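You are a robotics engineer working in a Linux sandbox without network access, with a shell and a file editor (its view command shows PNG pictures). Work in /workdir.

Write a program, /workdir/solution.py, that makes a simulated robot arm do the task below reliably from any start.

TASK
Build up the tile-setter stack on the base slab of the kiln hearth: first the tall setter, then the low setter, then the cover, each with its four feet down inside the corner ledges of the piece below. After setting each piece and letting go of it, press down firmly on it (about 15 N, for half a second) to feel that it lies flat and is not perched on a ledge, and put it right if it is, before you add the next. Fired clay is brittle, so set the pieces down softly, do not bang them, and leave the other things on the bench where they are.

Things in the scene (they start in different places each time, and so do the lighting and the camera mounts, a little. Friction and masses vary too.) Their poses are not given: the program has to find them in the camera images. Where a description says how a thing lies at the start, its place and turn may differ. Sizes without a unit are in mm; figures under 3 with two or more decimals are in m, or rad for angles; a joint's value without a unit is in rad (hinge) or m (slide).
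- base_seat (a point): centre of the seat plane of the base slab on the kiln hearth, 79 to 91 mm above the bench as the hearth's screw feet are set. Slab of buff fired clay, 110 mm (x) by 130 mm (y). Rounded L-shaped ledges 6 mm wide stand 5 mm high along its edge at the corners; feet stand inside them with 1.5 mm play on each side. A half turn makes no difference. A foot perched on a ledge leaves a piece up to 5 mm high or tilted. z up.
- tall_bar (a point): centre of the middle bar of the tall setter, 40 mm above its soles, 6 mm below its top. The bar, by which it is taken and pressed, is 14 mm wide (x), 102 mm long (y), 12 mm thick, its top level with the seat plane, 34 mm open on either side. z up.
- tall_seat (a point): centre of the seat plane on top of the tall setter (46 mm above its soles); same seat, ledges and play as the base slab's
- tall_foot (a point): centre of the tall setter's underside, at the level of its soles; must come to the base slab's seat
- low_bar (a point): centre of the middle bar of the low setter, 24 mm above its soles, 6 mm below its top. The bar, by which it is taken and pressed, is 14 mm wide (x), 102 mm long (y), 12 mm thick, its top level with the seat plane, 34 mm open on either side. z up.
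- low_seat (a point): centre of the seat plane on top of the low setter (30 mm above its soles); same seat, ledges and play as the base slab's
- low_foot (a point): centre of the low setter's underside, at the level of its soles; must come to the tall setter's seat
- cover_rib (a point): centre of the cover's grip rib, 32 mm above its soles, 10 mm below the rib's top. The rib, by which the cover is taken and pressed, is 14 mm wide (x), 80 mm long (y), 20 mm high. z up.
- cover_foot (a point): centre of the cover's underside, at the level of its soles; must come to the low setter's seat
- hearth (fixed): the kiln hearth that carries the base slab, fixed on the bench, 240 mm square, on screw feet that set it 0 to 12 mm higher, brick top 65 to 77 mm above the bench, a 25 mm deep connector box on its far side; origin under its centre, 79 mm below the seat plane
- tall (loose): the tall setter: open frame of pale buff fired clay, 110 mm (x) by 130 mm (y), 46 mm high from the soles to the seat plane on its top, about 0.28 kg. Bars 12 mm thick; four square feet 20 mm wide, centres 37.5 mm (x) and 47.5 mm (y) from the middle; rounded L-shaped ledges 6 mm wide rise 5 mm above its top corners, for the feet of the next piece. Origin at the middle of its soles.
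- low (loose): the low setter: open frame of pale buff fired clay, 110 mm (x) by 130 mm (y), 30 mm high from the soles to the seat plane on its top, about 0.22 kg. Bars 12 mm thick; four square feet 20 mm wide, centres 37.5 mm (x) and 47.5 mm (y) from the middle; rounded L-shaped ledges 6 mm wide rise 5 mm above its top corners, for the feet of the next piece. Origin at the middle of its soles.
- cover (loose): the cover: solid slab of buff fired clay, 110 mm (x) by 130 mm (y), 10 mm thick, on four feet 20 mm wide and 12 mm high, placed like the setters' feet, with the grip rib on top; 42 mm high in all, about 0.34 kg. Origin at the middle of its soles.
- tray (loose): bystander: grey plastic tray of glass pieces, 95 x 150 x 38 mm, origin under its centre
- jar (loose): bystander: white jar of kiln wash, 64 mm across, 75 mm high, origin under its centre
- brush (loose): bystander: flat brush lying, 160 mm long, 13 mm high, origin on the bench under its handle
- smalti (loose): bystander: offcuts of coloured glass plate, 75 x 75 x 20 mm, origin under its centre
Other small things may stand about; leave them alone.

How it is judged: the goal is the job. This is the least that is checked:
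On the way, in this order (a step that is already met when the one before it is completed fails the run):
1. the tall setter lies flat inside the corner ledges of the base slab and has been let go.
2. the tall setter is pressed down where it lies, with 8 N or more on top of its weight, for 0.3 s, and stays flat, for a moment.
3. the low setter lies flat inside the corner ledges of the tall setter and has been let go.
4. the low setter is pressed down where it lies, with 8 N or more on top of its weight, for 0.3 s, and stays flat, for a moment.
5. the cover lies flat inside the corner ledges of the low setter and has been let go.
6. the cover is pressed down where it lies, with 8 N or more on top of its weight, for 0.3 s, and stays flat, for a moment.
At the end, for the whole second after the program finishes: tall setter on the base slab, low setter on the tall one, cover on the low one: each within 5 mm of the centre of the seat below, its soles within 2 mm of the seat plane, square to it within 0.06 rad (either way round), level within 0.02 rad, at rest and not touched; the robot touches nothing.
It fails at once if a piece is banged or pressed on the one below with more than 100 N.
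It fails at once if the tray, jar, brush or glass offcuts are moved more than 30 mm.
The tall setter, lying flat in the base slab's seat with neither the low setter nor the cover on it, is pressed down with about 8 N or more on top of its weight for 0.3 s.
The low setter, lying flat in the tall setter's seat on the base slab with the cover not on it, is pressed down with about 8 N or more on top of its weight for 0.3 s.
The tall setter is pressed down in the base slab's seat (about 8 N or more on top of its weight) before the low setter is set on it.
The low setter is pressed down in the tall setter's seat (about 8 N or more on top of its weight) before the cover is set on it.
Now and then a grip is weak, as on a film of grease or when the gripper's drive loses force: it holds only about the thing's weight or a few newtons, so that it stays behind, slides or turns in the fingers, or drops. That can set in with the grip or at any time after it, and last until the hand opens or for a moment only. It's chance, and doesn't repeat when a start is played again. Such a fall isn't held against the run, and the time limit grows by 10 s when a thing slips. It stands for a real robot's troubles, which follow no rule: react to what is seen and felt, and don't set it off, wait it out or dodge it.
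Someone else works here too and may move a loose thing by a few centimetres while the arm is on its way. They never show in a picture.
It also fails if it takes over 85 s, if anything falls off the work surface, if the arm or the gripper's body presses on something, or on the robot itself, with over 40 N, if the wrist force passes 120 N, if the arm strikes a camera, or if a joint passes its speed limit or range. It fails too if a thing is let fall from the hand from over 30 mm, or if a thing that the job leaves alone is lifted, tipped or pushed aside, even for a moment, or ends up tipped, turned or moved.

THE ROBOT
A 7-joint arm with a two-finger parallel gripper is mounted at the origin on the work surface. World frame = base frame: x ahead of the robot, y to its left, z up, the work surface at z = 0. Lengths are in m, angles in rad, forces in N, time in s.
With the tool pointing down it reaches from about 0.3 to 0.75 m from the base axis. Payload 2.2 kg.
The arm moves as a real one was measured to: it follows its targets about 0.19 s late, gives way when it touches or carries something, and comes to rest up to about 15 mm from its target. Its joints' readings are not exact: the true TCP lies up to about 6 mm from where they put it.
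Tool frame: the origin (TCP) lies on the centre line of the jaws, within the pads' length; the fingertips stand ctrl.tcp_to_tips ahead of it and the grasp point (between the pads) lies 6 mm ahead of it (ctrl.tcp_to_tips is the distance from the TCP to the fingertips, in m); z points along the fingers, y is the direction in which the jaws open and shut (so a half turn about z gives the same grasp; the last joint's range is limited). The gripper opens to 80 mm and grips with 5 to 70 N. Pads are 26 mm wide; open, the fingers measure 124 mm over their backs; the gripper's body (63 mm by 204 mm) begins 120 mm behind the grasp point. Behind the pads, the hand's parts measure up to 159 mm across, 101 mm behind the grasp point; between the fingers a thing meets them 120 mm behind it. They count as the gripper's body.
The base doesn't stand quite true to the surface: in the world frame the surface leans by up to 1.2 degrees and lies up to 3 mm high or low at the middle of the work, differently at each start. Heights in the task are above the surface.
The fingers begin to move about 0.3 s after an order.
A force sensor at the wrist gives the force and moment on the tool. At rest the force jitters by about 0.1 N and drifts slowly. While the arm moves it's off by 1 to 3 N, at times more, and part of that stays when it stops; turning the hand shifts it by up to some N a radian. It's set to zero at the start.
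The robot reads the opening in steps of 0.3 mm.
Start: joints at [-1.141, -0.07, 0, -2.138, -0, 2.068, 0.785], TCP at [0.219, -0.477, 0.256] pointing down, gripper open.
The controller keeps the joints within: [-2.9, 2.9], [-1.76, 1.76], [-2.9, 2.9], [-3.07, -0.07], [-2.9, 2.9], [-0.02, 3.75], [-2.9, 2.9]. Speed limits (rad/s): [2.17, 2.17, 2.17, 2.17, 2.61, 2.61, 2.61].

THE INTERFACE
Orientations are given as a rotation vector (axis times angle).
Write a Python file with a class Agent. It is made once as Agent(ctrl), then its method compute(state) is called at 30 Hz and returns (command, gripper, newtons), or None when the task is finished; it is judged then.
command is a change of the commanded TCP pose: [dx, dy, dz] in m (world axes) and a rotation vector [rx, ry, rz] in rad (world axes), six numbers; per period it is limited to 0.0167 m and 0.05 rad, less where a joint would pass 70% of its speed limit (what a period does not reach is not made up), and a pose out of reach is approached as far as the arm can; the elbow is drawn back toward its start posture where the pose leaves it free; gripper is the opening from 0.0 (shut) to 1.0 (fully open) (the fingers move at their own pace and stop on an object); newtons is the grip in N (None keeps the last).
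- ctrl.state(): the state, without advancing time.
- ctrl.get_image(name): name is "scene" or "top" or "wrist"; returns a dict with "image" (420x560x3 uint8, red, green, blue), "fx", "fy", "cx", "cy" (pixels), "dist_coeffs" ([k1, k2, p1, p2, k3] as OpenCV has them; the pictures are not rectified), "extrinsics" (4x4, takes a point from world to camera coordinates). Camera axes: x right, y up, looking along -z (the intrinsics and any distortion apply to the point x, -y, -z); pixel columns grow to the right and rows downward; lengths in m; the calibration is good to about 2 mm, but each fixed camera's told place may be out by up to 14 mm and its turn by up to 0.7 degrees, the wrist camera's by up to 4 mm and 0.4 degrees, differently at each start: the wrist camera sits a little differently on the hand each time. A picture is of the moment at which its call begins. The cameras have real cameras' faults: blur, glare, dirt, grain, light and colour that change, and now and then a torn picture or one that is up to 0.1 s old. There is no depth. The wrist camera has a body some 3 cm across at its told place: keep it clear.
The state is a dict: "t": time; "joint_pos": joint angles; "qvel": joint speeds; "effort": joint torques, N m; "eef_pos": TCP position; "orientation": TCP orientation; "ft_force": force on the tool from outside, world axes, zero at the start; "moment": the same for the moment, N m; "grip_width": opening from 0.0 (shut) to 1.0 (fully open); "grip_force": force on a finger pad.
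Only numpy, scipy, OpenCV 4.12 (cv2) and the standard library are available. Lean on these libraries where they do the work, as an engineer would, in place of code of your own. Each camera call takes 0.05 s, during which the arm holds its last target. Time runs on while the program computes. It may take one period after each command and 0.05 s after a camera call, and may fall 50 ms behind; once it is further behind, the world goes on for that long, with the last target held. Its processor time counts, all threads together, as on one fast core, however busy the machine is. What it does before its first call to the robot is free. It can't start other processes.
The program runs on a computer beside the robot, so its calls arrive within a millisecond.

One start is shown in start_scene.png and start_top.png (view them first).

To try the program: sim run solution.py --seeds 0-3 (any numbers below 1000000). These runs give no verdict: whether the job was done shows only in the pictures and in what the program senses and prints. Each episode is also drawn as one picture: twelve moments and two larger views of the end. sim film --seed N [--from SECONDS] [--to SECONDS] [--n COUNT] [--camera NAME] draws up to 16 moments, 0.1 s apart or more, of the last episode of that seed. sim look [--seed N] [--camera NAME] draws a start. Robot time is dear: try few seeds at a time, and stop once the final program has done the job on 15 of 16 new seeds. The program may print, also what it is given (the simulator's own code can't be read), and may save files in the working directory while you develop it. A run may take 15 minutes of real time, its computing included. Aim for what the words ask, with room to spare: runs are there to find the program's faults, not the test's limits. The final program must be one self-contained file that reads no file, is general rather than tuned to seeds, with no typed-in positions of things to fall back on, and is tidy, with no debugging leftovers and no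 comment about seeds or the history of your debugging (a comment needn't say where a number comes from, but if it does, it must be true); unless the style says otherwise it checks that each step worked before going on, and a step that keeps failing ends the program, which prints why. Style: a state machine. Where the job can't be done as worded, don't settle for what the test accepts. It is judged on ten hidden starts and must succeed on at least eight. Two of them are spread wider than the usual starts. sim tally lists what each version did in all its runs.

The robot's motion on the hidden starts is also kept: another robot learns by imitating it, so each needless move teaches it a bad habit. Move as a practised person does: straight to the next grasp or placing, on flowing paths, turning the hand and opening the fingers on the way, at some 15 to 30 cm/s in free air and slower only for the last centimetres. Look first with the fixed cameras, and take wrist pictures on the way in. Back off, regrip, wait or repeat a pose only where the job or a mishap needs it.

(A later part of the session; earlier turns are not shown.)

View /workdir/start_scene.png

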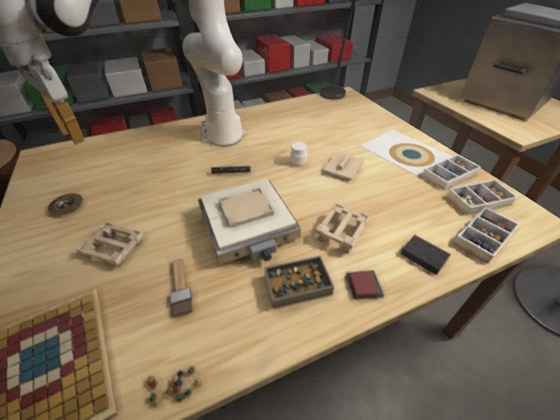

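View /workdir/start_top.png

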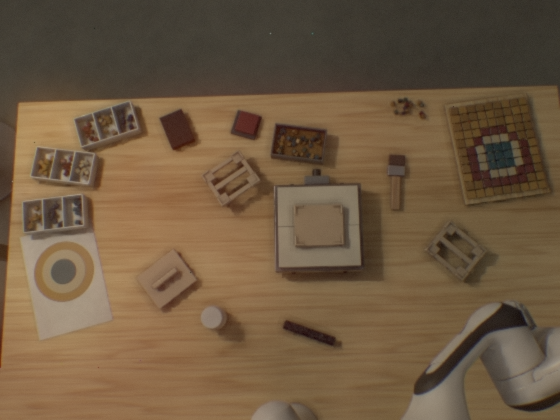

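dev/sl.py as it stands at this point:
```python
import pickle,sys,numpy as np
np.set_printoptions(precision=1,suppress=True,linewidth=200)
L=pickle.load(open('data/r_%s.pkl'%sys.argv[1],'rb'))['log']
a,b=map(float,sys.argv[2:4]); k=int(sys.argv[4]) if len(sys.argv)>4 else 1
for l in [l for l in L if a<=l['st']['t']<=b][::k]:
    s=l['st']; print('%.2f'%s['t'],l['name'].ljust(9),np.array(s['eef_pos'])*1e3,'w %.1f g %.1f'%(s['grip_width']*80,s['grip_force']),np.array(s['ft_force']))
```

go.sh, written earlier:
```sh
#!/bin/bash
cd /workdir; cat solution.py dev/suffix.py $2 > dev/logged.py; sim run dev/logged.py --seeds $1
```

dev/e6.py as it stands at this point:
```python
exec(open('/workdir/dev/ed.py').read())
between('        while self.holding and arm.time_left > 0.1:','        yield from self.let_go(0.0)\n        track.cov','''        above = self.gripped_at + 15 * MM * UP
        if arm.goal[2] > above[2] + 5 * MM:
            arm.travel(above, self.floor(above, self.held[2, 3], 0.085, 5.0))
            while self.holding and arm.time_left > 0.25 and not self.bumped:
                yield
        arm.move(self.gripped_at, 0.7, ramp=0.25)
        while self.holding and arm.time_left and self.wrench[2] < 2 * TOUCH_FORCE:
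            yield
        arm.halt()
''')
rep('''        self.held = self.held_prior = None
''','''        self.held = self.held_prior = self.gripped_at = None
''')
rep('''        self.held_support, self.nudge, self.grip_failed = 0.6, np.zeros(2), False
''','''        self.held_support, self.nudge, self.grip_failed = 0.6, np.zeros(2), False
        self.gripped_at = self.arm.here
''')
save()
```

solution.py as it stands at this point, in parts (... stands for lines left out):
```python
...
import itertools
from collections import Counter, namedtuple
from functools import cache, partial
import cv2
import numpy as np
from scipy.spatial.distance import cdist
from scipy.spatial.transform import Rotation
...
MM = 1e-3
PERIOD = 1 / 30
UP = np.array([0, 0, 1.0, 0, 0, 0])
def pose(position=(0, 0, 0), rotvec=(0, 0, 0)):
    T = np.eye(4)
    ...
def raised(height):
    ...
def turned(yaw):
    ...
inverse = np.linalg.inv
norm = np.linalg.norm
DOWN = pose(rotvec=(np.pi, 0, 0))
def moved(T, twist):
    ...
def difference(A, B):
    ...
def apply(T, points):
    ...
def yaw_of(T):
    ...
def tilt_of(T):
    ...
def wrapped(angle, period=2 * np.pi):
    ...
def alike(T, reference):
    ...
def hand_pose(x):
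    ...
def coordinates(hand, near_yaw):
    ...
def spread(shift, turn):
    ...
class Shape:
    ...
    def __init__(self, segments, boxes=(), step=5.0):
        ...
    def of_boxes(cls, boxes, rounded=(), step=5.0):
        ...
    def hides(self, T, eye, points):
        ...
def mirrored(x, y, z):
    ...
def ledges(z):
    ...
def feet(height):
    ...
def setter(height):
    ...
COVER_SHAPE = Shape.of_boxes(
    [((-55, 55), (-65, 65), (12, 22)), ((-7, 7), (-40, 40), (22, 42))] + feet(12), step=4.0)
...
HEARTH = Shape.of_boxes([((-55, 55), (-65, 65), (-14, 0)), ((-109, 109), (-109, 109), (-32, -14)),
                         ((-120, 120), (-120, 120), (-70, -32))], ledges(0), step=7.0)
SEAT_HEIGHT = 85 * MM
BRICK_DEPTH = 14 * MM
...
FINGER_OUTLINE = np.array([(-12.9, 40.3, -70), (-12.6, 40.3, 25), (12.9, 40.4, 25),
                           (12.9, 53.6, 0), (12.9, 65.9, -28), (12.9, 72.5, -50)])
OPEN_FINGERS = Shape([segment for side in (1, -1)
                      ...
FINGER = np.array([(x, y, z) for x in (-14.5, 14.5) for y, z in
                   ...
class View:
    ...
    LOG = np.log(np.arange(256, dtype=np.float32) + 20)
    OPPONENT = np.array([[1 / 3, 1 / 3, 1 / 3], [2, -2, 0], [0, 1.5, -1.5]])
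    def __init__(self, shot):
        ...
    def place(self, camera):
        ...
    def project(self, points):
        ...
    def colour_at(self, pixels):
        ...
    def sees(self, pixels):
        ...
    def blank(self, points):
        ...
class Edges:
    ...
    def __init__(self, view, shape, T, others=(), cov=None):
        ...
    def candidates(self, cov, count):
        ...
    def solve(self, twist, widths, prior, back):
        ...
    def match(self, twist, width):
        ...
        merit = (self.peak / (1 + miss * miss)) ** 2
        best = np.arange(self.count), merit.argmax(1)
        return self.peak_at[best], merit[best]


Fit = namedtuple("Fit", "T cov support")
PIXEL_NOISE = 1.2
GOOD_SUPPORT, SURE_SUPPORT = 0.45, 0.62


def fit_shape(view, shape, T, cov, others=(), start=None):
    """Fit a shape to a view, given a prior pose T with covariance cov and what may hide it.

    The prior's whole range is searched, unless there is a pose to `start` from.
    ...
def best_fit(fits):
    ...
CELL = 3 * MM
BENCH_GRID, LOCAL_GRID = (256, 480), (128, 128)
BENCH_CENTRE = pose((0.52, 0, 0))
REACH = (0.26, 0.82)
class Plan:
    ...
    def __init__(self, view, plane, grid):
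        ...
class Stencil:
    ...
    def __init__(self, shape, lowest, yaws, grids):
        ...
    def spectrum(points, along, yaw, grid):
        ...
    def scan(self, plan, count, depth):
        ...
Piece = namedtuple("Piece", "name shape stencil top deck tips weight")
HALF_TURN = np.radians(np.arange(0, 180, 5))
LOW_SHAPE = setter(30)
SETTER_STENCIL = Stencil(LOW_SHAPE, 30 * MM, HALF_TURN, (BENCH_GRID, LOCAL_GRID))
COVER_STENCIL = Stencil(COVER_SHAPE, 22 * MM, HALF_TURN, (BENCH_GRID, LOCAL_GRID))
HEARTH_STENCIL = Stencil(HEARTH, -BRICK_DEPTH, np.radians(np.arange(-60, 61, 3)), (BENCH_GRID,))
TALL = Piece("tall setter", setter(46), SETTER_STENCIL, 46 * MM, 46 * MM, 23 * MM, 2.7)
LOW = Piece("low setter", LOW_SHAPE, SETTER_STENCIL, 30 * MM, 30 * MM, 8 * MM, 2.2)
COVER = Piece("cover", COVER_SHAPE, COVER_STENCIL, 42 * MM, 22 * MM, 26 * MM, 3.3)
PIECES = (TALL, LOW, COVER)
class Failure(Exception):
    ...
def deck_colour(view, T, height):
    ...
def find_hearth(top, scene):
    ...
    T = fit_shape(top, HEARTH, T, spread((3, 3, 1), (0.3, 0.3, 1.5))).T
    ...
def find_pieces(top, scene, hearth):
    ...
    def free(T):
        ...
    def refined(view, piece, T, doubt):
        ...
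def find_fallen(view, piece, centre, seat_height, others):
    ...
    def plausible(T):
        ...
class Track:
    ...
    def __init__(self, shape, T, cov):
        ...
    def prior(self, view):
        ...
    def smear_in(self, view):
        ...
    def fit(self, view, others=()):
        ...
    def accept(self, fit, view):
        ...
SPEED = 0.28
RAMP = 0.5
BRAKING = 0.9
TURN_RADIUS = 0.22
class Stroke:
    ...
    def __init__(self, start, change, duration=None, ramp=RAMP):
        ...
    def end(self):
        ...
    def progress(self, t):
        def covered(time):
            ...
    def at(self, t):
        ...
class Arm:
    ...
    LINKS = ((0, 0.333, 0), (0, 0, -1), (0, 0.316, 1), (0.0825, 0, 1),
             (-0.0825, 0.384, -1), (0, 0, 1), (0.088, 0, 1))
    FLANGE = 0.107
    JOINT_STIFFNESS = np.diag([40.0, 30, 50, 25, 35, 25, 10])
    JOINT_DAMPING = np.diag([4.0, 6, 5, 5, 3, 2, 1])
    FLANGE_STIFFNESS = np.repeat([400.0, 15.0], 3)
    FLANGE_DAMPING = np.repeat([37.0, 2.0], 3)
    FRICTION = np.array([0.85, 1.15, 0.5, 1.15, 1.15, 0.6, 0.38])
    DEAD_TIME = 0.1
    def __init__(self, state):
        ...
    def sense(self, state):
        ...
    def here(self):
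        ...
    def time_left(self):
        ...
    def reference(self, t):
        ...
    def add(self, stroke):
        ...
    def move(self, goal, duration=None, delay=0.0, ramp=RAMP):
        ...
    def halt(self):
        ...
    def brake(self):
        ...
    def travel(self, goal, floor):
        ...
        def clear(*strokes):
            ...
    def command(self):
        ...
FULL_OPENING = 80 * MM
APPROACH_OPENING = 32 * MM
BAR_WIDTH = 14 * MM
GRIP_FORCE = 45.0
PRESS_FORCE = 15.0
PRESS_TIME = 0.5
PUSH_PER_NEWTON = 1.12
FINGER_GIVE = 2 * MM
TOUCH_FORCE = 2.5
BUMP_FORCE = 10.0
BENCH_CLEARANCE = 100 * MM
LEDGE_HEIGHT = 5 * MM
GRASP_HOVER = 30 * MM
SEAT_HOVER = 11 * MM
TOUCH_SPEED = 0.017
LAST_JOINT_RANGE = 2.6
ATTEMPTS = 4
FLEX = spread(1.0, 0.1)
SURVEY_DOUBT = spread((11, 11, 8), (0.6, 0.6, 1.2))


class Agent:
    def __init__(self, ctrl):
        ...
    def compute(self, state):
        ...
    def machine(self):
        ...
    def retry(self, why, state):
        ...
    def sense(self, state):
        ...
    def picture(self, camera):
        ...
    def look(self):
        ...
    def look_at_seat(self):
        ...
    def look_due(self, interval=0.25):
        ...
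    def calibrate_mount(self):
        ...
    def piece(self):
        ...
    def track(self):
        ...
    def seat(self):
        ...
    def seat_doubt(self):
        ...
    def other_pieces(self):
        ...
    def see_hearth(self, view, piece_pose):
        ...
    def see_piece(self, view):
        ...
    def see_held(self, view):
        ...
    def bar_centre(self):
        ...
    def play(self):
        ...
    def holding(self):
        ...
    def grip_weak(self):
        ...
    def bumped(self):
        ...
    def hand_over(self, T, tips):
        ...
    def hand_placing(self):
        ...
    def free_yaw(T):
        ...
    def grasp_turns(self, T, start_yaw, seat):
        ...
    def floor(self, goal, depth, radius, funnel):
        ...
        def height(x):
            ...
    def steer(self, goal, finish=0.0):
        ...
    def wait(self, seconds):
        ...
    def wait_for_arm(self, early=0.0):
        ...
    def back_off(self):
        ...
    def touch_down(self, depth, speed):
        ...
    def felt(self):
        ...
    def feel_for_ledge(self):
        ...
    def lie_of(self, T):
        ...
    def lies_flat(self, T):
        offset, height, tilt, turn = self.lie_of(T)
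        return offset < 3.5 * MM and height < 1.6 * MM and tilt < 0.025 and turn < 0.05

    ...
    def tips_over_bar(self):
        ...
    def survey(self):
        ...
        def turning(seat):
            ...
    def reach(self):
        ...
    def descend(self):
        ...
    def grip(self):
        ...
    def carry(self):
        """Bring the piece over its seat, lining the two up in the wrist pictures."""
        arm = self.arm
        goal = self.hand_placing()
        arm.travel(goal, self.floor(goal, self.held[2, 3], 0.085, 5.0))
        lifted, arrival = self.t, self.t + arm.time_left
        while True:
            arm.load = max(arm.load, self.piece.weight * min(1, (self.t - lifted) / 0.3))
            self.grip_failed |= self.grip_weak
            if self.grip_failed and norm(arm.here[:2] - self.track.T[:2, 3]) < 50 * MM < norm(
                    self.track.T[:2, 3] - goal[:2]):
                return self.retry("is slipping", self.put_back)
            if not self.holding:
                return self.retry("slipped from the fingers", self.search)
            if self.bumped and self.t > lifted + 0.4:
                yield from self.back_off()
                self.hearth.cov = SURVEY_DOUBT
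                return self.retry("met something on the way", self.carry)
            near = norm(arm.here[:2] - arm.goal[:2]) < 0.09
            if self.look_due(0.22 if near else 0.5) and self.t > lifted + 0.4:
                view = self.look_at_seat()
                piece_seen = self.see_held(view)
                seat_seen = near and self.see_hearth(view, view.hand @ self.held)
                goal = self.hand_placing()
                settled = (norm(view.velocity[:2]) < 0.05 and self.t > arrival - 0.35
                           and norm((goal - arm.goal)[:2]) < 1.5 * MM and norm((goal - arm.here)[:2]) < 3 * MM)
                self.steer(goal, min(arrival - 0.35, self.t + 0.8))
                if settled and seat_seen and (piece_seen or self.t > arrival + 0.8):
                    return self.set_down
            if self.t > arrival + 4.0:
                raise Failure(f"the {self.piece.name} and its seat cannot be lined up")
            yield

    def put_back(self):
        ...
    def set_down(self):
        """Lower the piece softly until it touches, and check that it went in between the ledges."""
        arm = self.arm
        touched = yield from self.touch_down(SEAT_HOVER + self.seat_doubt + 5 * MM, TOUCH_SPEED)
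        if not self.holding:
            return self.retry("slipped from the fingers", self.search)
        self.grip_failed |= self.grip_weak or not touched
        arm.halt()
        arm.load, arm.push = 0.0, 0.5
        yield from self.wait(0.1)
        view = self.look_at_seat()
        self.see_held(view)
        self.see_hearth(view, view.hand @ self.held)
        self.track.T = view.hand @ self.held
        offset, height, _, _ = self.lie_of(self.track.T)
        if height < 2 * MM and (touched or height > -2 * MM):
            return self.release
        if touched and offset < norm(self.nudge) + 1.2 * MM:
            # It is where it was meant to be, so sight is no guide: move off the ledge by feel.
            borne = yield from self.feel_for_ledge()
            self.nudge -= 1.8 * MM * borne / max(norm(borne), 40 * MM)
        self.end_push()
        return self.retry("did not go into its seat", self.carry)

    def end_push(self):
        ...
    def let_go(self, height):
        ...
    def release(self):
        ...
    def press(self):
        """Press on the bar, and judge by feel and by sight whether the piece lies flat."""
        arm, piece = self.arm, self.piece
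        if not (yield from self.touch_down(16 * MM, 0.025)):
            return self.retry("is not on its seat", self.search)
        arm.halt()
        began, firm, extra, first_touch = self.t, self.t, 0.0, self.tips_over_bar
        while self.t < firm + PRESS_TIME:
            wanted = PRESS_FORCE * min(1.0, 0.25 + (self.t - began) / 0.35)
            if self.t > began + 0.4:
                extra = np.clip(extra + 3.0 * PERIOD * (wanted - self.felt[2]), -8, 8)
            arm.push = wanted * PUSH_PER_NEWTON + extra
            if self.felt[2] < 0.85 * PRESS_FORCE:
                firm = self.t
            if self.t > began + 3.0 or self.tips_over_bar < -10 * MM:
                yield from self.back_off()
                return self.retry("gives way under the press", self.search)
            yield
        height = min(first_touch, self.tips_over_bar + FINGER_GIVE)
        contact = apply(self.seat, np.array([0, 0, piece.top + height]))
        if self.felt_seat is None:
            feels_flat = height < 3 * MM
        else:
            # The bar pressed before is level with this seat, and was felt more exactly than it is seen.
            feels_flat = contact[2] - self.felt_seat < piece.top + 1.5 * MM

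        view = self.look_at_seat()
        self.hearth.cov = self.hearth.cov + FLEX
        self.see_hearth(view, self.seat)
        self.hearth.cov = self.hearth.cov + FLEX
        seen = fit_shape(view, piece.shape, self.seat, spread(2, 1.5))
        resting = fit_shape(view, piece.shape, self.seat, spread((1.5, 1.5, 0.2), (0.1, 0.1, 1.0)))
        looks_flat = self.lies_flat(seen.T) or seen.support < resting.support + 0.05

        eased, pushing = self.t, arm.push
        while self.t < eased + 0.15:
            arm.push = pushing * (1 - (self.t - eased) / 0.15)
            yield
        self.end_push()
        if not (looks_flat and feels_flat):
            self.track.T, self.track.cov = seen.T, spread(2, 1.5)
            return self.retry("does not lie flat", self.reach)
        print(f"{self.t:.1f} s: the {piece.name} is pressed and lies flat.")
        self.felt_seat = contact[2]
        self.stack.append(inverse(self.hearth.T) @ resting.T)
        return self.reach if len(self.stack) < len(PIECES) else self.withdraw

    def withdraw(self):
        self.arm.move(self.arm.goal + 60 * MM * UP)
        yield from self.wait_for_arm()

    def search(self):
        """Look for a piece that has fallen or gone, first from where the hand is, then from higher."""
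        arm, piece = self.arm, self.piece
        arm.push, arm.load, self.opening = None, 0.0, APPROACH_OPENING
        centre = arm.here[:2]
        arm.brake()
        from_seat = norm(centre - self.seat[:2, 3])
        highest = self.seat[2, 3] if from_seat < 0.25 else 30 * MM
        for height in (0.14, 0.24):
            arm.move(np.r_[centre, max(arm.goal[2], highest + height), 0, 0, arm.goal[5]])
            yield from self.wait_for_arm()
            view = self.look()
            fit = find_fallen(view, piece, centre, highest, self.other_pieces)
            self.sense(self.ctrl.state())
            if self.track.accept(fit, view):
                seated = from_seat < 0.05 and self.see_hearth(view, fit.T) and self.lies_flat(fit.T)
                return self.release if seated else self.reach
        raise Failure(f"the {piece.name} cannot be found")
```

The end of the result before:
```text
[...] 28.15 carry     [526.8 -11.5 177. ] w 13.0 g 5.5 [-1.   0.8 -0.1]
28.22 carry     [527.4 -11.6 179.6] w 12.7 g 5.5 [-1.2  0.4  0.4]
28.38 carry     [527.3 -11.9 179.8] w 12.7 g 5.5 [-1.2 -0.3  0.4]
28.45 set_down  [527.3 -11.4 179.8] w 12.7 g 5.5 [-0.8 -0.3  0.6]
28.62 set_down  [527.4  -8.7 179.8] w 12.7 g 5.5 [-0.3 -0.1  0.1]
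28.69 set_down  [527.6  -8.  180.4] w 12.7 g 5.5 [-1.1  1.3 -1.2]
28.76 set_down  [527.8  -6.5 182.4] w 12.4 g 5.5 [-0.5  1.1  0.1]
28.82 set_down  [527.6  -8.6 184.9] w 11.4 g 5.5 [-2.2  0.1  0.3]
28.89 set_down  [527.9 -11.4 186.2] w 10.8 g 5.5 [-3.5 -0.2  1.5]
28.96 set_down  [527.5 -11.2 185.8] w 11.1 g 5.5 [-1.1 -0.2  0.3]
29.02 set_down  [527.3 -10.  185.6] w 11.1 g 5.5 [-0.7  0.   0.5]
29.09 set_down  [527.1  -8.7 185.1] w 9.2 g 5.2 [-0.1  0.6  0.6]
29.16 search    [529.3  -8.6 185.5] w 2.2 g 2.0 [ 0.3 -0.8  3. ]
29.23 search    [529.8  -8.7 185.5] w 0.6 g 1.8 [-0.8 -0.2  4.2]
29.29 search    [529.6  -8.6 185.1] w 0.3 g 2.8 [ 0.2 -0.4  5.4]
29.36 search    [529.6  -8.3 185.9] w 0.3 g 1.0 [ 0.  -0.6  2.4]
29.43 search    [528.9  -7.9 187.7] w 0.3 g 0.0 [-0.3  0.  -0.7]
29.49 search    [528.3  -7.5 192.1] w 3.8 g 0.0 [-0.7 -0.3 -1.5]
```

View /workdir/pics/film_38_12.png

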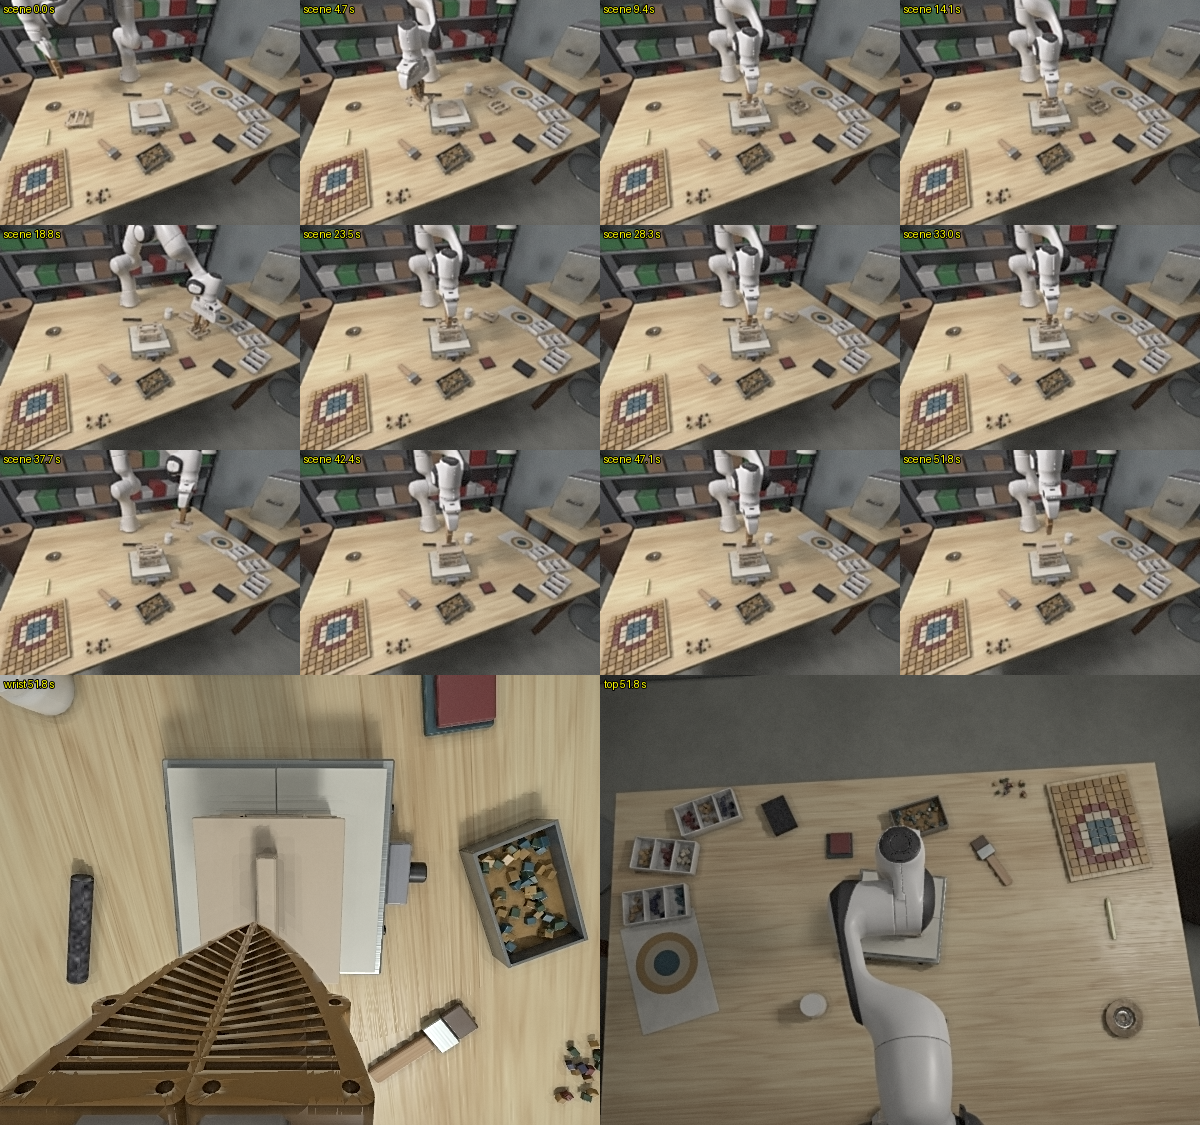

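```bash
cd /workdir && cat > dev/e7.py <<'EOF'
exec(open('/workdir/dev/ed.py').read())
between('''        if self.felt_seat is None:
            feels_flat''','''        view = self.look_at_seat()
        self.hearth.cov = self.hearth.cov + FLEX''','''        if self.felt_seat is not None:
            # The bar pressed before is level with this seat, and was felt more exactly than it is seen.
            height = contact[2] - self.felt_seat - piece.top

''')
rep('''        looks_flat = self.lies_flat(seen.T) or seen.support < resting.support + 0.05
''','''        lie = seen.T if seen.support > resting.support + 0.05 else resting.T
''')
rep('''        if not (looks_flat and feels_flat):
            self.track.T, self.track.cov = seen.T, spread(2, 1.5)''','''        if height > PERCH_HEIGHT or not self.lies_flat(lie):
            self.track.T, self.track.cov = seen.T, spread(2, 2)''')
rep('FINGER_GIVE = 2 * MM\n','FINGER_GIVE = 2 * MM\nPERCH_HEIGHT = 1.3 * MM\n')
rep('return offset < 3.5 * MM and height < 1.6 * MM and tilt < 0.025 and turn < 0.05','return offset < 3.7 * MM and height < 2 * MM and tilt < 0.035 and turn < 0.05')
rep('''            if self.grip_failed and norm(arm.here[:2] - self.track.T[:2, 3]) < 50 * MM < norm(
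                    self.track.T[:2, 3] - goal[:2]):
''','''            if self.grip_failed and norm((arm.here - self.gripped_at)[:2]) < 50 * MM:
''')
save()
EOF
python3 dev/e7.py
cat > dev/x_drop.py <<'EOF'

# each piece is dropped once, at a distance from the seat
_A2 = Agent
class Agent(_A2):
    done, until = set(), -1
    def compute(s, st):
        r = super().compute(st)
        if r is None: return r
        n = len(s.stack)
        if s.name == 'carry' and n not in s.done and norm(s.arm.here[:2] - s.seat[:2, 3]) < _AT[n] and s.arm.here[2] > s.gripped_at[2] + .04:
            s.done.add(n); s.until = s.t + 0.15; print('DROP at %.1f' % s.t, s.arm.here[:3])
        if s.t < s.until: return r[0], 0.3, r[2]
        return r
EOF
(cat dev/x_drop.py; echo '_AT=[0.36,0.10,0.30]') > dev/x1.py; (cat dev/x_drop.py; echo '_AT=[0.22,0.33,0.05]') > dev/x2.py
dev/go.sh 13 dev/x1.py; dev/go.sh 14 dev/x2.py
```

```text
seed 13: ran (39.19 s, 0.76 s of it while the program computed)
  peaks (forces smoothed over 0.04 s; joint_speed as a share of its limit): {'wrist_N': 16.02, 'joint_speed': 0.56}; upsets: ['tall was moved 32 mm at 1.4 s']
  printed:
    DROP at 4.7 [ 0.41 -0.3   0.09]
    5.0 s: the tall setter is slipping; trying again.
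    14.1 s: the tall setter is pressed and lies flat.
    DROP at 19.5 [0.52 0.07 0.2 ]
    20.2 s: the low setter slipped from the fingers; trying again.
    23.9 s: the low setter is pressed and lies flat.
    DROP at 27.4 [0.59 0.26 0.1 ]
    27.7 s: the cover is slipping; trying again.
    37.1 s: the cover is pressed and lies flat.
    log 12478
seed 13 drawn, picture: /workdir/pics/film_39_13.png
1 run
seed 14: ran (13.46 s, 3.19 s of it while the program computed)
  peaks (forces smoothed over 0.04 s; joint_speed as a share of its limit): {'wrist_N': 4.81, 'joint_speed': 0.38}
  printed:
    DROP at 6.2 [0.44 0.14 0.18]
    6.9 s: the tall setter slipped from the fingers; trying again.
    Stopped 11.5583 the tall setter cannot be found
    log 82417
seed 14 drawn, picture: /workdir/pics/film_40_14.png
1 run
```

```bash
cd /workdir; sim film --seed 14 --from 6 --to 12 --n 12; cat dev/data/r_82417.txt | cut -c1-180 | tail; awk '$1>19 && $1<24' dev/data/r_12478.txt | cut -c1-190; cat dev/ov.py
```

View /workdir/pics/film_40_14.png

```text
picture: /workdir/pics/part_0_14.png
3.86   piece True 0.66 [ 0.13  0.11 -0.15  0.06 -0.09 -0.02] v [  2.96   3.73 -90.48] z -1.8 tilt [0.06 0.35]
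4.08   piece True 0.68 [ 0.12 -0.13  0.23  0.07 -0.1  -0.01] v [  9.2  -12.82 -93.05] z -1.6 tilt [-0.04  0.28]
4.34 == grip felt_seat None
4.97 == carry felt_seat None
5.46   held True [0.63] [-0.48  0.02 -0.84  0.05 -0.07  0.02] free [-0.58  0.04 -0.83  0.1  -0.04  0.03] g 45
5.97   held True [0.64] [-0.43 -0.06 -0.86  0.1  -0.06  0.09] free [-0.37 -0.13 -0.89  0.15 -0.05  0.16] g 45
6.49   held True [0.65] [-0.51 -0.12 -0.92  0.08 -0.04  0.13] free [-0.58 -0.18 -0.97  0.05 -0.03  0.17] g 15
6.74   held False [0.24 0.25 0.27 0.25 0.25 0.23] [-0.51 -0.12 -0.92  0.08 -0.04  0.13] free [-10.85  -0.49  -4.26   0.05 -11.27   0.  ] g 0
6.74   hearth False 0.68 [  5.47 -16.39   0.     0.     0.     0.  ] v [ 160.79 -239.08   27.99] tilt [-0.02  0.02]
6.88 == search felt_seat None
19.08   held True [0.65] [ 0.56 -0.13 -0.87  0.1  -0.13  0.05] free [ 0.73 -0.18 -0.9   0.13 -0.21  0.08] g 45
19.57   held True [0.67] [ 0.77 -0.17 -0.8   0.1  -0.13  0.02] free [ 0.97 -0.2  -0.73  0.1  -0.13 -0.01] g 45
19.57   hearth True 0.56 [ 1.78 -0.02  0.69  0.08  0.08  0.04] v [ 130.03 -285.      4.6 ] tilt [ 0.2  -0.27]
19.82   held True [0.62] [ 0.71 -0.21 -0.61  0.12 -0.1   0.08] free [ 0.66 -0.26 -0.42  0.14 -0.07  0.14] g 22
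19.82   hearth True 0.68 [-0.67  0.2  -0.66  0.02 -0.    0.02] v [  90.69 -159.96  -32.9 ] tilt [ 0.2  -0.29]
20.07   held True [0.35 0.41 0.46 0.7  0.32 0.34] [ 2.03 -2.76 17.28 -0.04 -0.14 -0.23] free [ 2.03 -2.76 17.28 -0.04 -0.14 -0.23] g 1
20.07   hearth True 0.77 [-0.34  0.09  0.27 -0.03  0.02 -0.07] v [  4.    -3.86 -42.9 ] tilt [ 0.22 -0.26]
20.19 == search felt_seat 0.1375441743795406
21.44   hearth True 0.72 [ 0.24 -0.41 -0.5   0.02  0.04  0.04] v [-9.9  -2.29 -1.11] tilt [ 0.27 -0.28]
21.44   LIE search [ 1.58 -0.95  1.18 -0.61 -1.45 -0.06] sup 0.72 tips 85.30 F [ 0.81  0.02  0.1  -0.16  0.03  0.03]
21.44 == release felt_seat 0.1375441743795406
22.21 == press felt_seat 0.1375441743795406
22.84   TOUCH press True tips -1.16 [-0.74  0.01  4.08 -0.04  0.32  0.01]
23.73   hearth True 0.78 [-0.62  0.23 -0.02 -0.01  0.11 -0.04] v [-1.34  1.21 -2.2 ] tilt [ 0.38 -0.28]
23.89   LIE press [ 0.95 -0.99 -0.02  0.   -0.01 -0.03] sup 0.70 tips -2.93 F [-0.69 -0.74 13.73 -0.31  0.38  0.03]
23.89    sup seen/resting 0.71 0.70 rest [ 0.95 -0.99 -0.02  0.   -0.01 -0.03]
23.89 == reach felt_seat 0.16714536149079853
import sys;sys.path.insert(0,'..')
import pickle
from solution import *
from show import sheet
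def load(f):
    d=pickle.load(open(f,'rb'))
    if 'parts' in d: d['pics']=[p for i in range(d['parts']) for p in pickle.load(open(f[:-3]+'pics%d'%i,'rb'))]
    return d
def view_of(p):
    v=View(p['shot']);v.rgb=p['shot']['image']
    if 'camera' in p: v.place(p['camera']);v.mask=p['mask']
    return v
def draw(v,items,zoom=3,crop=None):
    im=cv2.resize(v.rgb[:,:,::-1],None,fx=zoom,fy=zoom,interpolation=cv2.INTER_CUBIC)
    for sh,T,col in items:
        P=apply(T,sh.points);k=v.sees(v.project(P)[None])[0]>0
        for s2,T2,_ in items: k&=~s2.hides(T2,v.eye,P)
        for p in v.project(P[k]): cv2.circle(im,tuple(np.rint(((p+.5)*zoom-.5)*8).astype(int)),11,col,-1,cv2.LINE_AA,3)
    return im if crop is None else im[crop[1]*zoom:crop[3]*zoom,crop[0]*zoom:crop[2]*zoom]
if __name__=='__main__':
    d=load('data/r_%s.pkl'%sys.argv[1]);I=[]
    crop=None if 'full' in sys.argv else (90,40,400,320)
    for t in [float(a) for a in sys.argv[2:] if a!='full']:
        p=min(d['pics'],key=lambda p:abs(p['t']+.05-t));v=view_of(p)
        im=draw(v,[(HEARTH if k=='hearth' else PIECES[k].shape,T,(255,0,0) if k=='hearth' else (0,150,0)) for k,T in p['fits']],crop=crop).copy()
        cv2.putText(im,'%.2f %s'%(p['t'],p['name']),(10,40),0,1.2,(0,0,255),2);I.append(im)
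    sheet(I,'o.png',3 if len(I)>4 else 2,(660,600) if len(I)>4 else (930,840))
```

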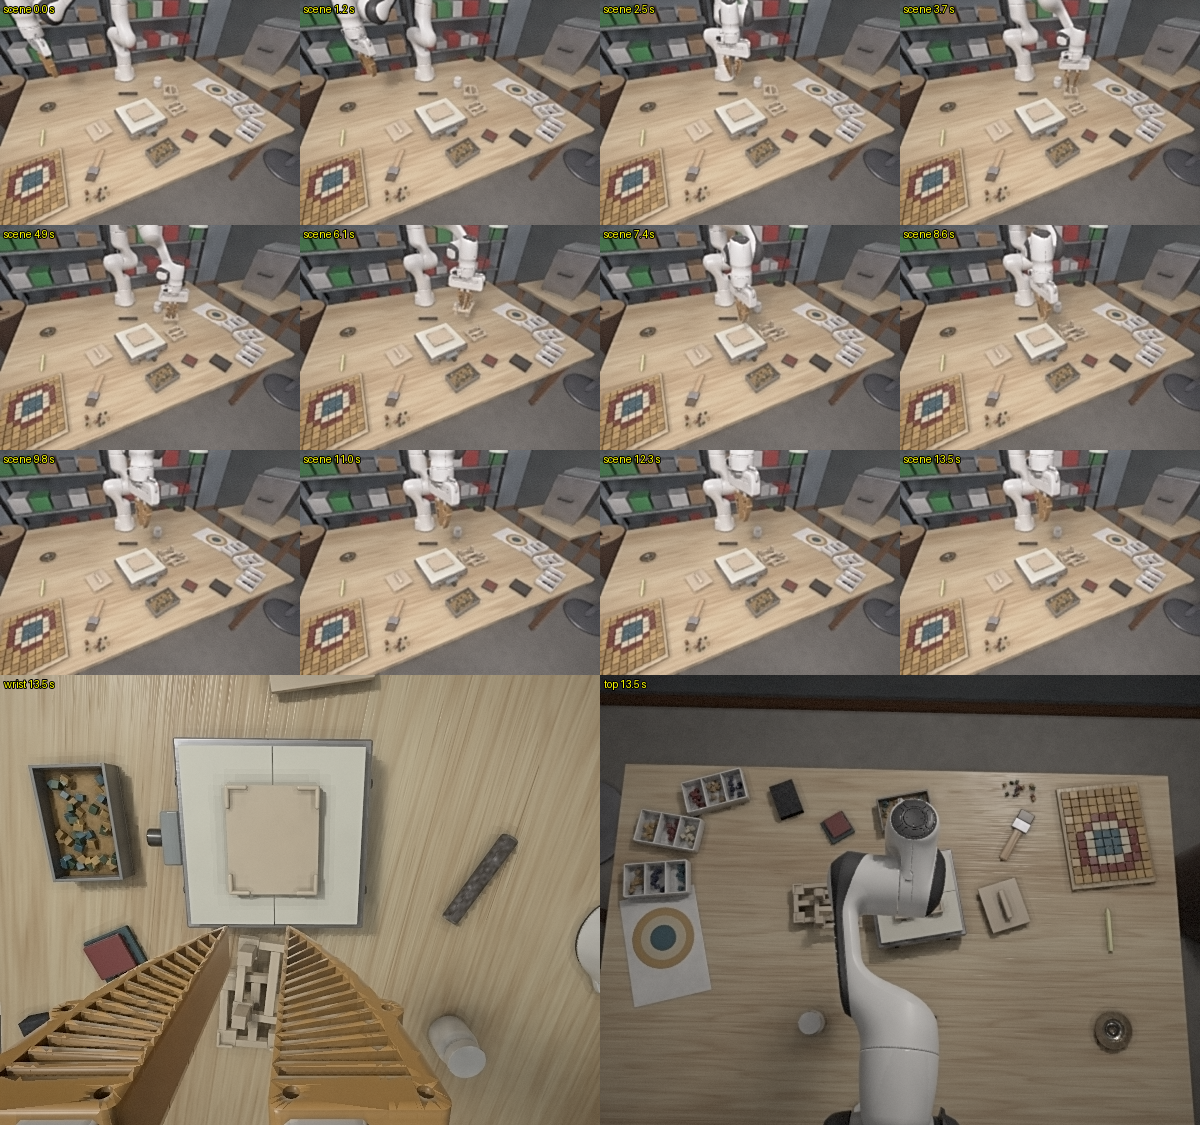

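```bash
cd /workdir && cat > dev/e8.py <<'EOF'
exec(open('/workdir/dev/ed.py').read())
between('    def search(self):',None,'''    def search(self):
        """Look for a piece that has fallen or gone, first below the hand and then round about."""
        arm, piece, seat = self.arm, self.piece, self.seat[:3, 3]
        arm.push, arm.load, self.opening = None, 0.0, APPROACH_OPENING
        lost_at = arm.here[:2]
        arm.brake()
        outward = np.copysign(1, lost_at[1] - seat[1])
        for step in ((0, 0), (0, outward), (1, 0), (0, -outward), (-1, 0)):
            centre = lost_at + SEARCH_STEP * np.array(step)
            centre *= np.clip(norm(centre), 0.33, 0.72) / norm(centre)
            from_seat = norm(centre - seat[:2])
            highest = seat[2] if from_seat < 0.25 else 40 * MM
            height = seat[2] + 0.18 if any(step) else highest + 0.14
            arm.move(np.r_[centre, max(arm.goal[2], height), 0, 0, arm.goal[5]])
            yield from self.wait_for_arm()
            view = self.look()
            fit = find_fallen(view, piece, centre, highest, self.other_pieces)
            self.sense(self.ctrl.state())
            if fit.support > FOUND_SUPPORT and self.track.accept(fit, view):
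                seated = from_seat < 0.05 and self.see_hearth(view, fit.T) and self.lies_flat(fit.T)
                return self.release if seated else self.reach
        raise Failure(f"the {piece.name} cannot be found, or does not lie the right way up")
''')
rep('GOOD_SUPPORT, SURE_SUPPORT = 0.45, 0.62','GOOD_SUPPORT, FOUND_SUPPORT, SURE_SUPPORT = 0.45, 0.52, 0.62')
rep('LAST_JOINT_RANGE = 2.6\n','SEARCH_STEP = 130 * MM\nLAST_JOINT_RANGE = 2.6\n')
save()
EOF
python3 dev/e8.py
sed -i 's/s.t + 0.15; print/s.t + 0.11; print/' dev/x_drop.py
cat >> dev/suffix.py <<'EOF'
_ff = find_fallen
def find_fallen(*a):
    f = _ff(*a); print('   fallen %.2f' % f.support, None if f.T is None else (f.T[:3, 3] * 1e3, 'tilt %.0f' % np.degrees(tilt_of(f.T)))); return f
EOF
(cat dev/x_drop.py; echo '_AT=[0.19,0.33,0.16]') > dev/x1.py; (cat dev/x_drop.py; echo '_AT=[0.30,0.16,0.25]') > dev/x2.py
dev/go.sh 15 dev/x1.py; dev/go.sh 16 dev/x2.py
```

```text
seed 15: ran (24.28 s, 9.97 s of it while the program computed)
  peaks (forces smoothed over 0.04 s; joint_speed as a share of its limit): {'wrist_N': 4.73, 'joint_speed': 0.38}
  printed:
    DROP at 6.3 [0.45 0.1  0.18]
    7.0 s: the tall setter slipped from the fingers; trying again.
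       fallen 0.32 (array([522.39,  13.57,  43.72]), 'tilt 43')
       fallen 0.40 (array([494.76,  92.67, 104.63]), 'tilt 59')
       fallen 0.41 (array([638.58, -33.21,  71.93]), 'tilt 9')
       fallen 0.39 (array([632.89, -69.65,  76.06]), 'tilt 9')
       fallen 0.39 (array([408.68, -27.27,  49.72]), 'tilt 2')
    Stopped 22.3833 the tall setter cannot be found, or does not lie the right way up
    log 96612
seed 15 drawn, picture: /workdir/pics/film_41_15.png
1 run
seed 16: ran (44.75 s, 1.13 s of it while the program computed)
  peaks (forces smoothed over 0.04 s; joint_speed as a share of its limit): {'wrist_N': 15.99, 'joint_speed': 0.58}; upsets: ['tall was moved 20 mm at 1.2 s']
  printed:
    DROP at 4.2 [ 0.52 -0.36  0.18]
    4.9 s: the tall setter slipped from the fingers; trying again.
       fallen 0.79 (array([ 505.25, -278.77,    8.55]), 'tilt 1')
    14.5 s: the tall setter is pressed and lies flat.
    DROP at 18.7 [0.61 0.09 0.2 ]
    19.3 s: the low setter slipped from the fingers; trying again.
       fallen 0.74 (array([558.33, -29.59, 126.73]), 'tilt 11')
    27.4 s: the low setter is pressed and lies flat.
    DROP at 32.1 [0.51 0.19 0.25]
    32.8 s: the cover slipped from the fingers; trying again.
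       fallen 0.69 (array([571.04,  -3.18, 185.73]), 'tilt 10')
    36.3 s: the cover was not gripped by its bar; trying again.
    38.5 s: the cover was not gripped by its bar; trying again.
    40.7 s: the cover was not gripped by its bar; trying again.
    Stopped 42.85 the cover was not gripped by its bar, 4 times
    log 52347
seed 16 drawn, picture: /workdir/pics/film_42_16.png
1 run
```

View /workdir/pics/film_41_15.png

View /workdir/pics/film_42_16.png

```bash
cd /workdir/dev; awk '$1>32 && $1<39' data/r_52347.txt | cut -c1-190; python3 sl.py 52347 35 36.5 2; python3 ov.py 52347 34.3 35 35.4 37.2
```

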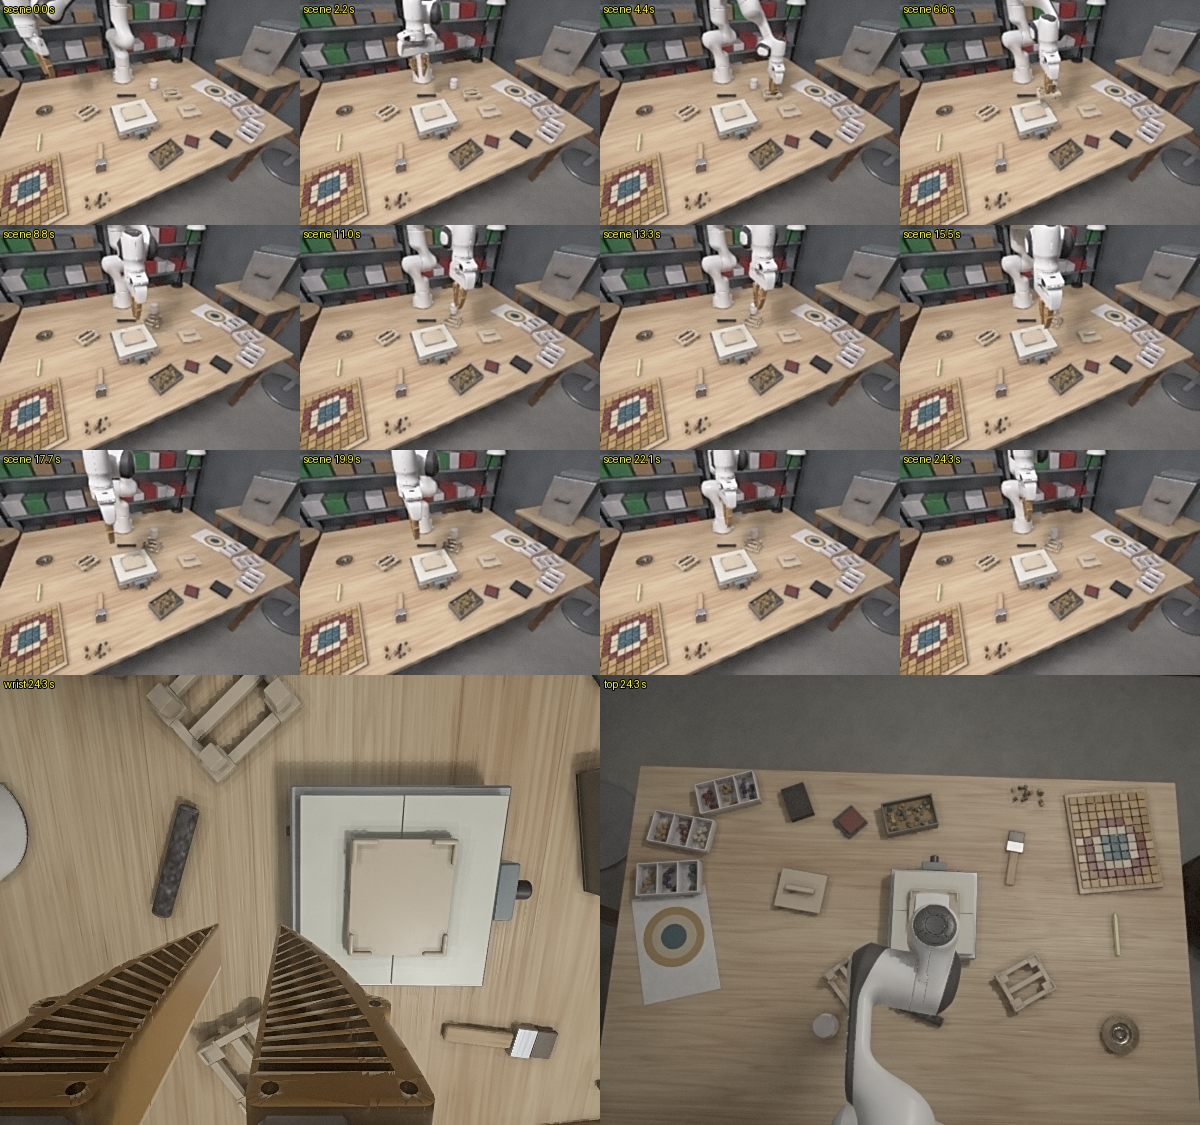

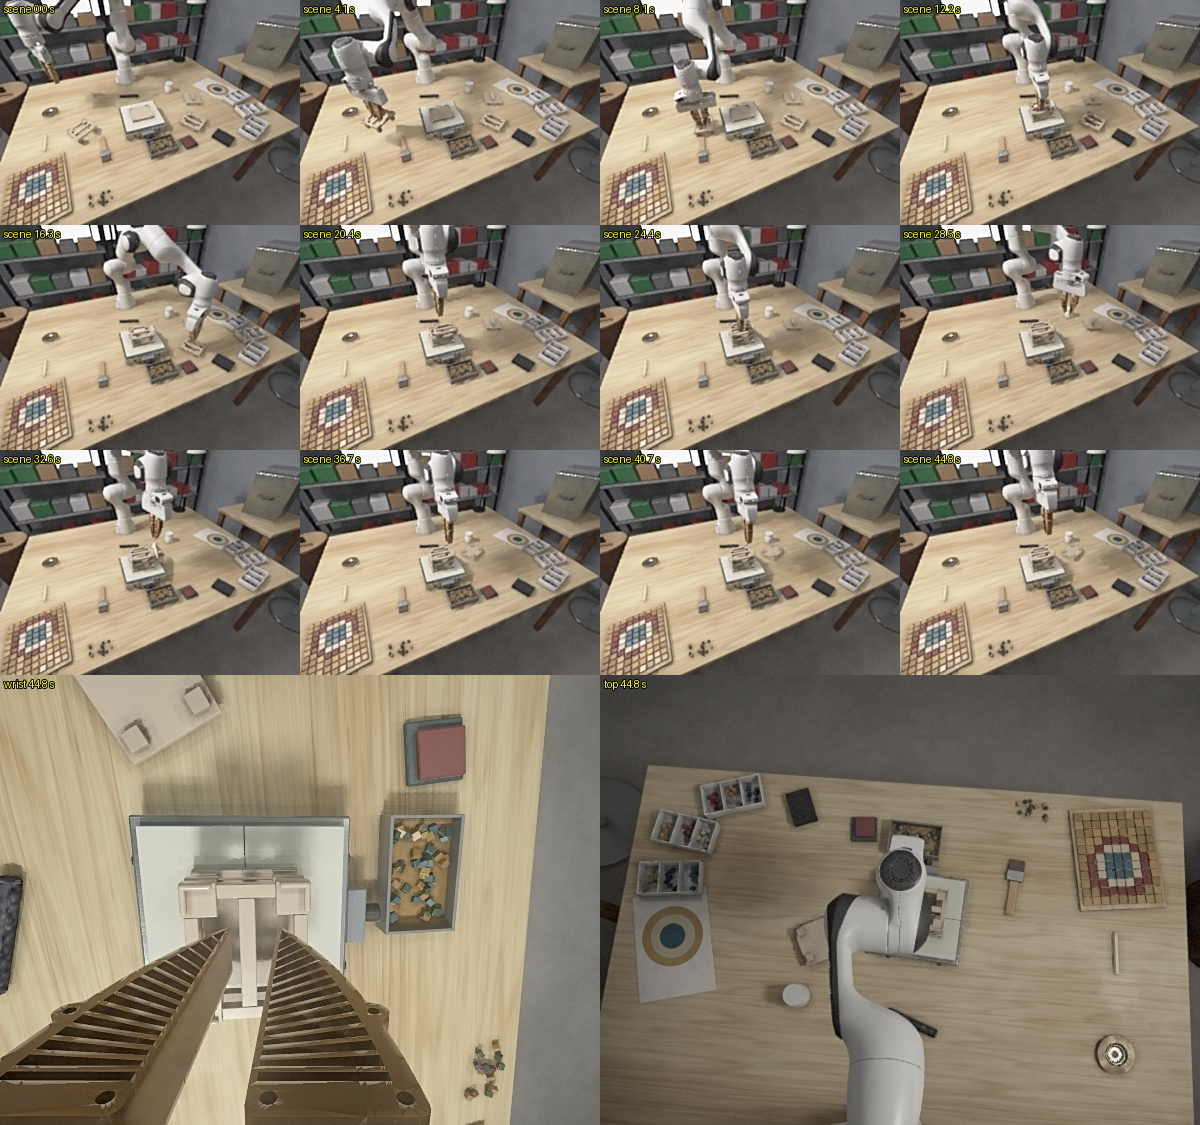

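```text
32.30   held True [0.76] [ 0.93  0.2  -0.77  0.07  0.23  0.1 ] free [ 1.03  0.23 -0.73  0.08  0.25  0.29] g 45
32.72   held False [0.22 0.38 0.3  0.23 0.22 0.26] [ 0.93  0.2  -0.77  0.07  0.23  0.1 ] free [-20.32   1.42  -5.23  -0.01 -30.83   0.11] g 0
32.72   hearth True 0.65 [ 1.72  0.54  1.06  0.    0.03 -0.04] v [  52.21 -302.23   23.76] tilt [0.66 1.22]
32.75 == search felt_seat 0.16192424649975723
33.95 == reach felt_seat 0.16192424649975723
34.00   piece True 0.48 [-0.13  0.73 -0.52 -0.42 -0.04 -0.03] v [-1.5   0.9  -2.44] z 185.2 tilt [-9.82  0.38]
34.20 == descend felt_seat 0.16192424649975723
34.25   piece True 0.67 [ 0.61 -0.12  0.01 -0.12 -0.15 -0.08] v [ 77.96 -40.12 -15.3 ] z 185.2 tilt [-9.97  0.51]
34.47   piece True 0.53 [-1.99  0.67  0.19  0.11  0.77  0.06] v [ 39.84 -11.35 -61.33] z 185.4 tilt [-9.21  0.4 ]
34.68   piece True 0.57 [-2.64  0.51 -2.2   0.01  0.94 -0.02] v [-13.95  -7.81 -71.07] z 183.2 tilt [-8.29  0.39]
34.90   piece True 0.49 [-0.49 -0.47 -4.92 -0.1   0.37 -0.03] v [  13.25    7.57 -108.24] z 178.3 tilt [-7.92  0.5 ]
35.17 == grip felt_seat 0.16192424649975723
36.30 == reach felt_seat 0.16192424649975723
36.35   piece True 0.59 [-0.84 -1.09 -0.03 -0.03  0.02 -0.01] v [-0.86  0.69 -0.47] z 178.3 tilt [-7.9   0.53]
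36.42 == descend felt_seat 0.16192424649975723
36.73   piece True 0.55 [-0.82 -0.59  6.72 -0.09 -0.16 -0.09] v [-11.67   0.81 140.85] z 185.0 tilt [-8.06  0.63]
36.95   piece True 0.53 [-0.4  -0.38  3.14 -0.03 -0.03  0.  ] v [ -9.92  -3.5  -20.77] z 188.1 tilt [-8.09  0.66]
37.35 == grip felt_seat 0.16192424649975723
38.48 == reach felt_seat 0.16192424649975723
38.53   piece True 0.56 [-1.32  0.34 -1.71 -0.03  0.18 -0.01] v [0.75 0.43 1.17] z 186.4 tilt [-7.91  0.69]
38.60 == descend felt_seat 0.16192424649975723
38.92   piece True 0.54 [-0.78  0.35  7.32  0.03 -0.05 -0.  ] v [-13.13   3.18 131.02] z 193.7 tilt [-7.96  0.67]
35.00 descend   [557.6  -1.3 242.2] w 32.1 g 0.0 [-0.   0.1 -1.1]
35.07 descend   [558.1  -1.2 237.2] w 32.1 g 0.0 [-0.6 -0.2 -0.1]
35.13 descend   [558.8  -1.6 233.4] w 32.1 g 0.0 [ 0.2  0.8 -0.4]
35.20 grip      [559.4  -2.3 230.5] w 32.1 g 0.0 [-0.1  1.2 -0.4]
35.27 grip      [559.6  -2.7 228.5] w 32.1 g 0.0 [-0.2  0.8 -0.1]
35.33 grip      [559.5  -2.7 227.9] w 32.1 g 0.0 [ 0.   0.3 -0.2]
35.40 grip      [559.6  -2.3 227.9] w 32.1 g 0.0 [ 0.1  0.2 -0.1]
35.47 grip      [559.6  -2.  228. ] w 32.1 g 0.0 [-0.   0.6  0.3]
35.53 grip      [559.6  -2.  228.1] w 28.6 g 0.0 [-0.1  0.3  0.2]
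35.60 grip      [559.7  -2.  228.2] w 22.9 g 0.0 [-0.2  0.5  0.2]
35.67 grip      [559.7  -2.  228.3] w 16.5 g 0.0 [-0.1  0.3  0.1]
35.73 grip      [559.8  -1.9 228.5] w 9.9 g 0.0 [-0.   0.5  0.2]
35.80 grip      [559.8  -1.9 228.6] w 3.5 g 0.0 [-0.1  0.5 -0. ]
35.87 grip      [559.8  -1.9 228.6] w 1.0 g 0.0 [0.  0.4 0.2]
35.93 grip      [559.8  -1.8 228.6] w 0.3 g 0.0 [-0.   0.4  0.2]
36.00 grip      [559.7  -1.8 228.6] w 0.3 g 0.0 [0.1 0.5 0.3]
36.07 grip      [559.7  -1.7 228.6] w 0.3 g 0.0 [-0.1  0.4 -0. ]
36.13 grip      [559.7  -1.7 228.6] w 3.8 g 0.0 [-0.2  0.5  0.3]
36.20 grip      [559.7  -1.8 228.6] w 9.5 g 0.0 [0.  0.3 0.1]
36.27 grip      [559.7  -1.7 228.6] w 16.2 g 0.0 [-0.1  0.4  0.2]
36.38 reach     [559.7  -1.7 228.6] w 24.8 g 0.0 [-0.   0.4  0. ]
36.45 descend   [559.7  -1.7 228.8] w 25.8 g 0.0 [-0.1  0.4 -0.6]
```

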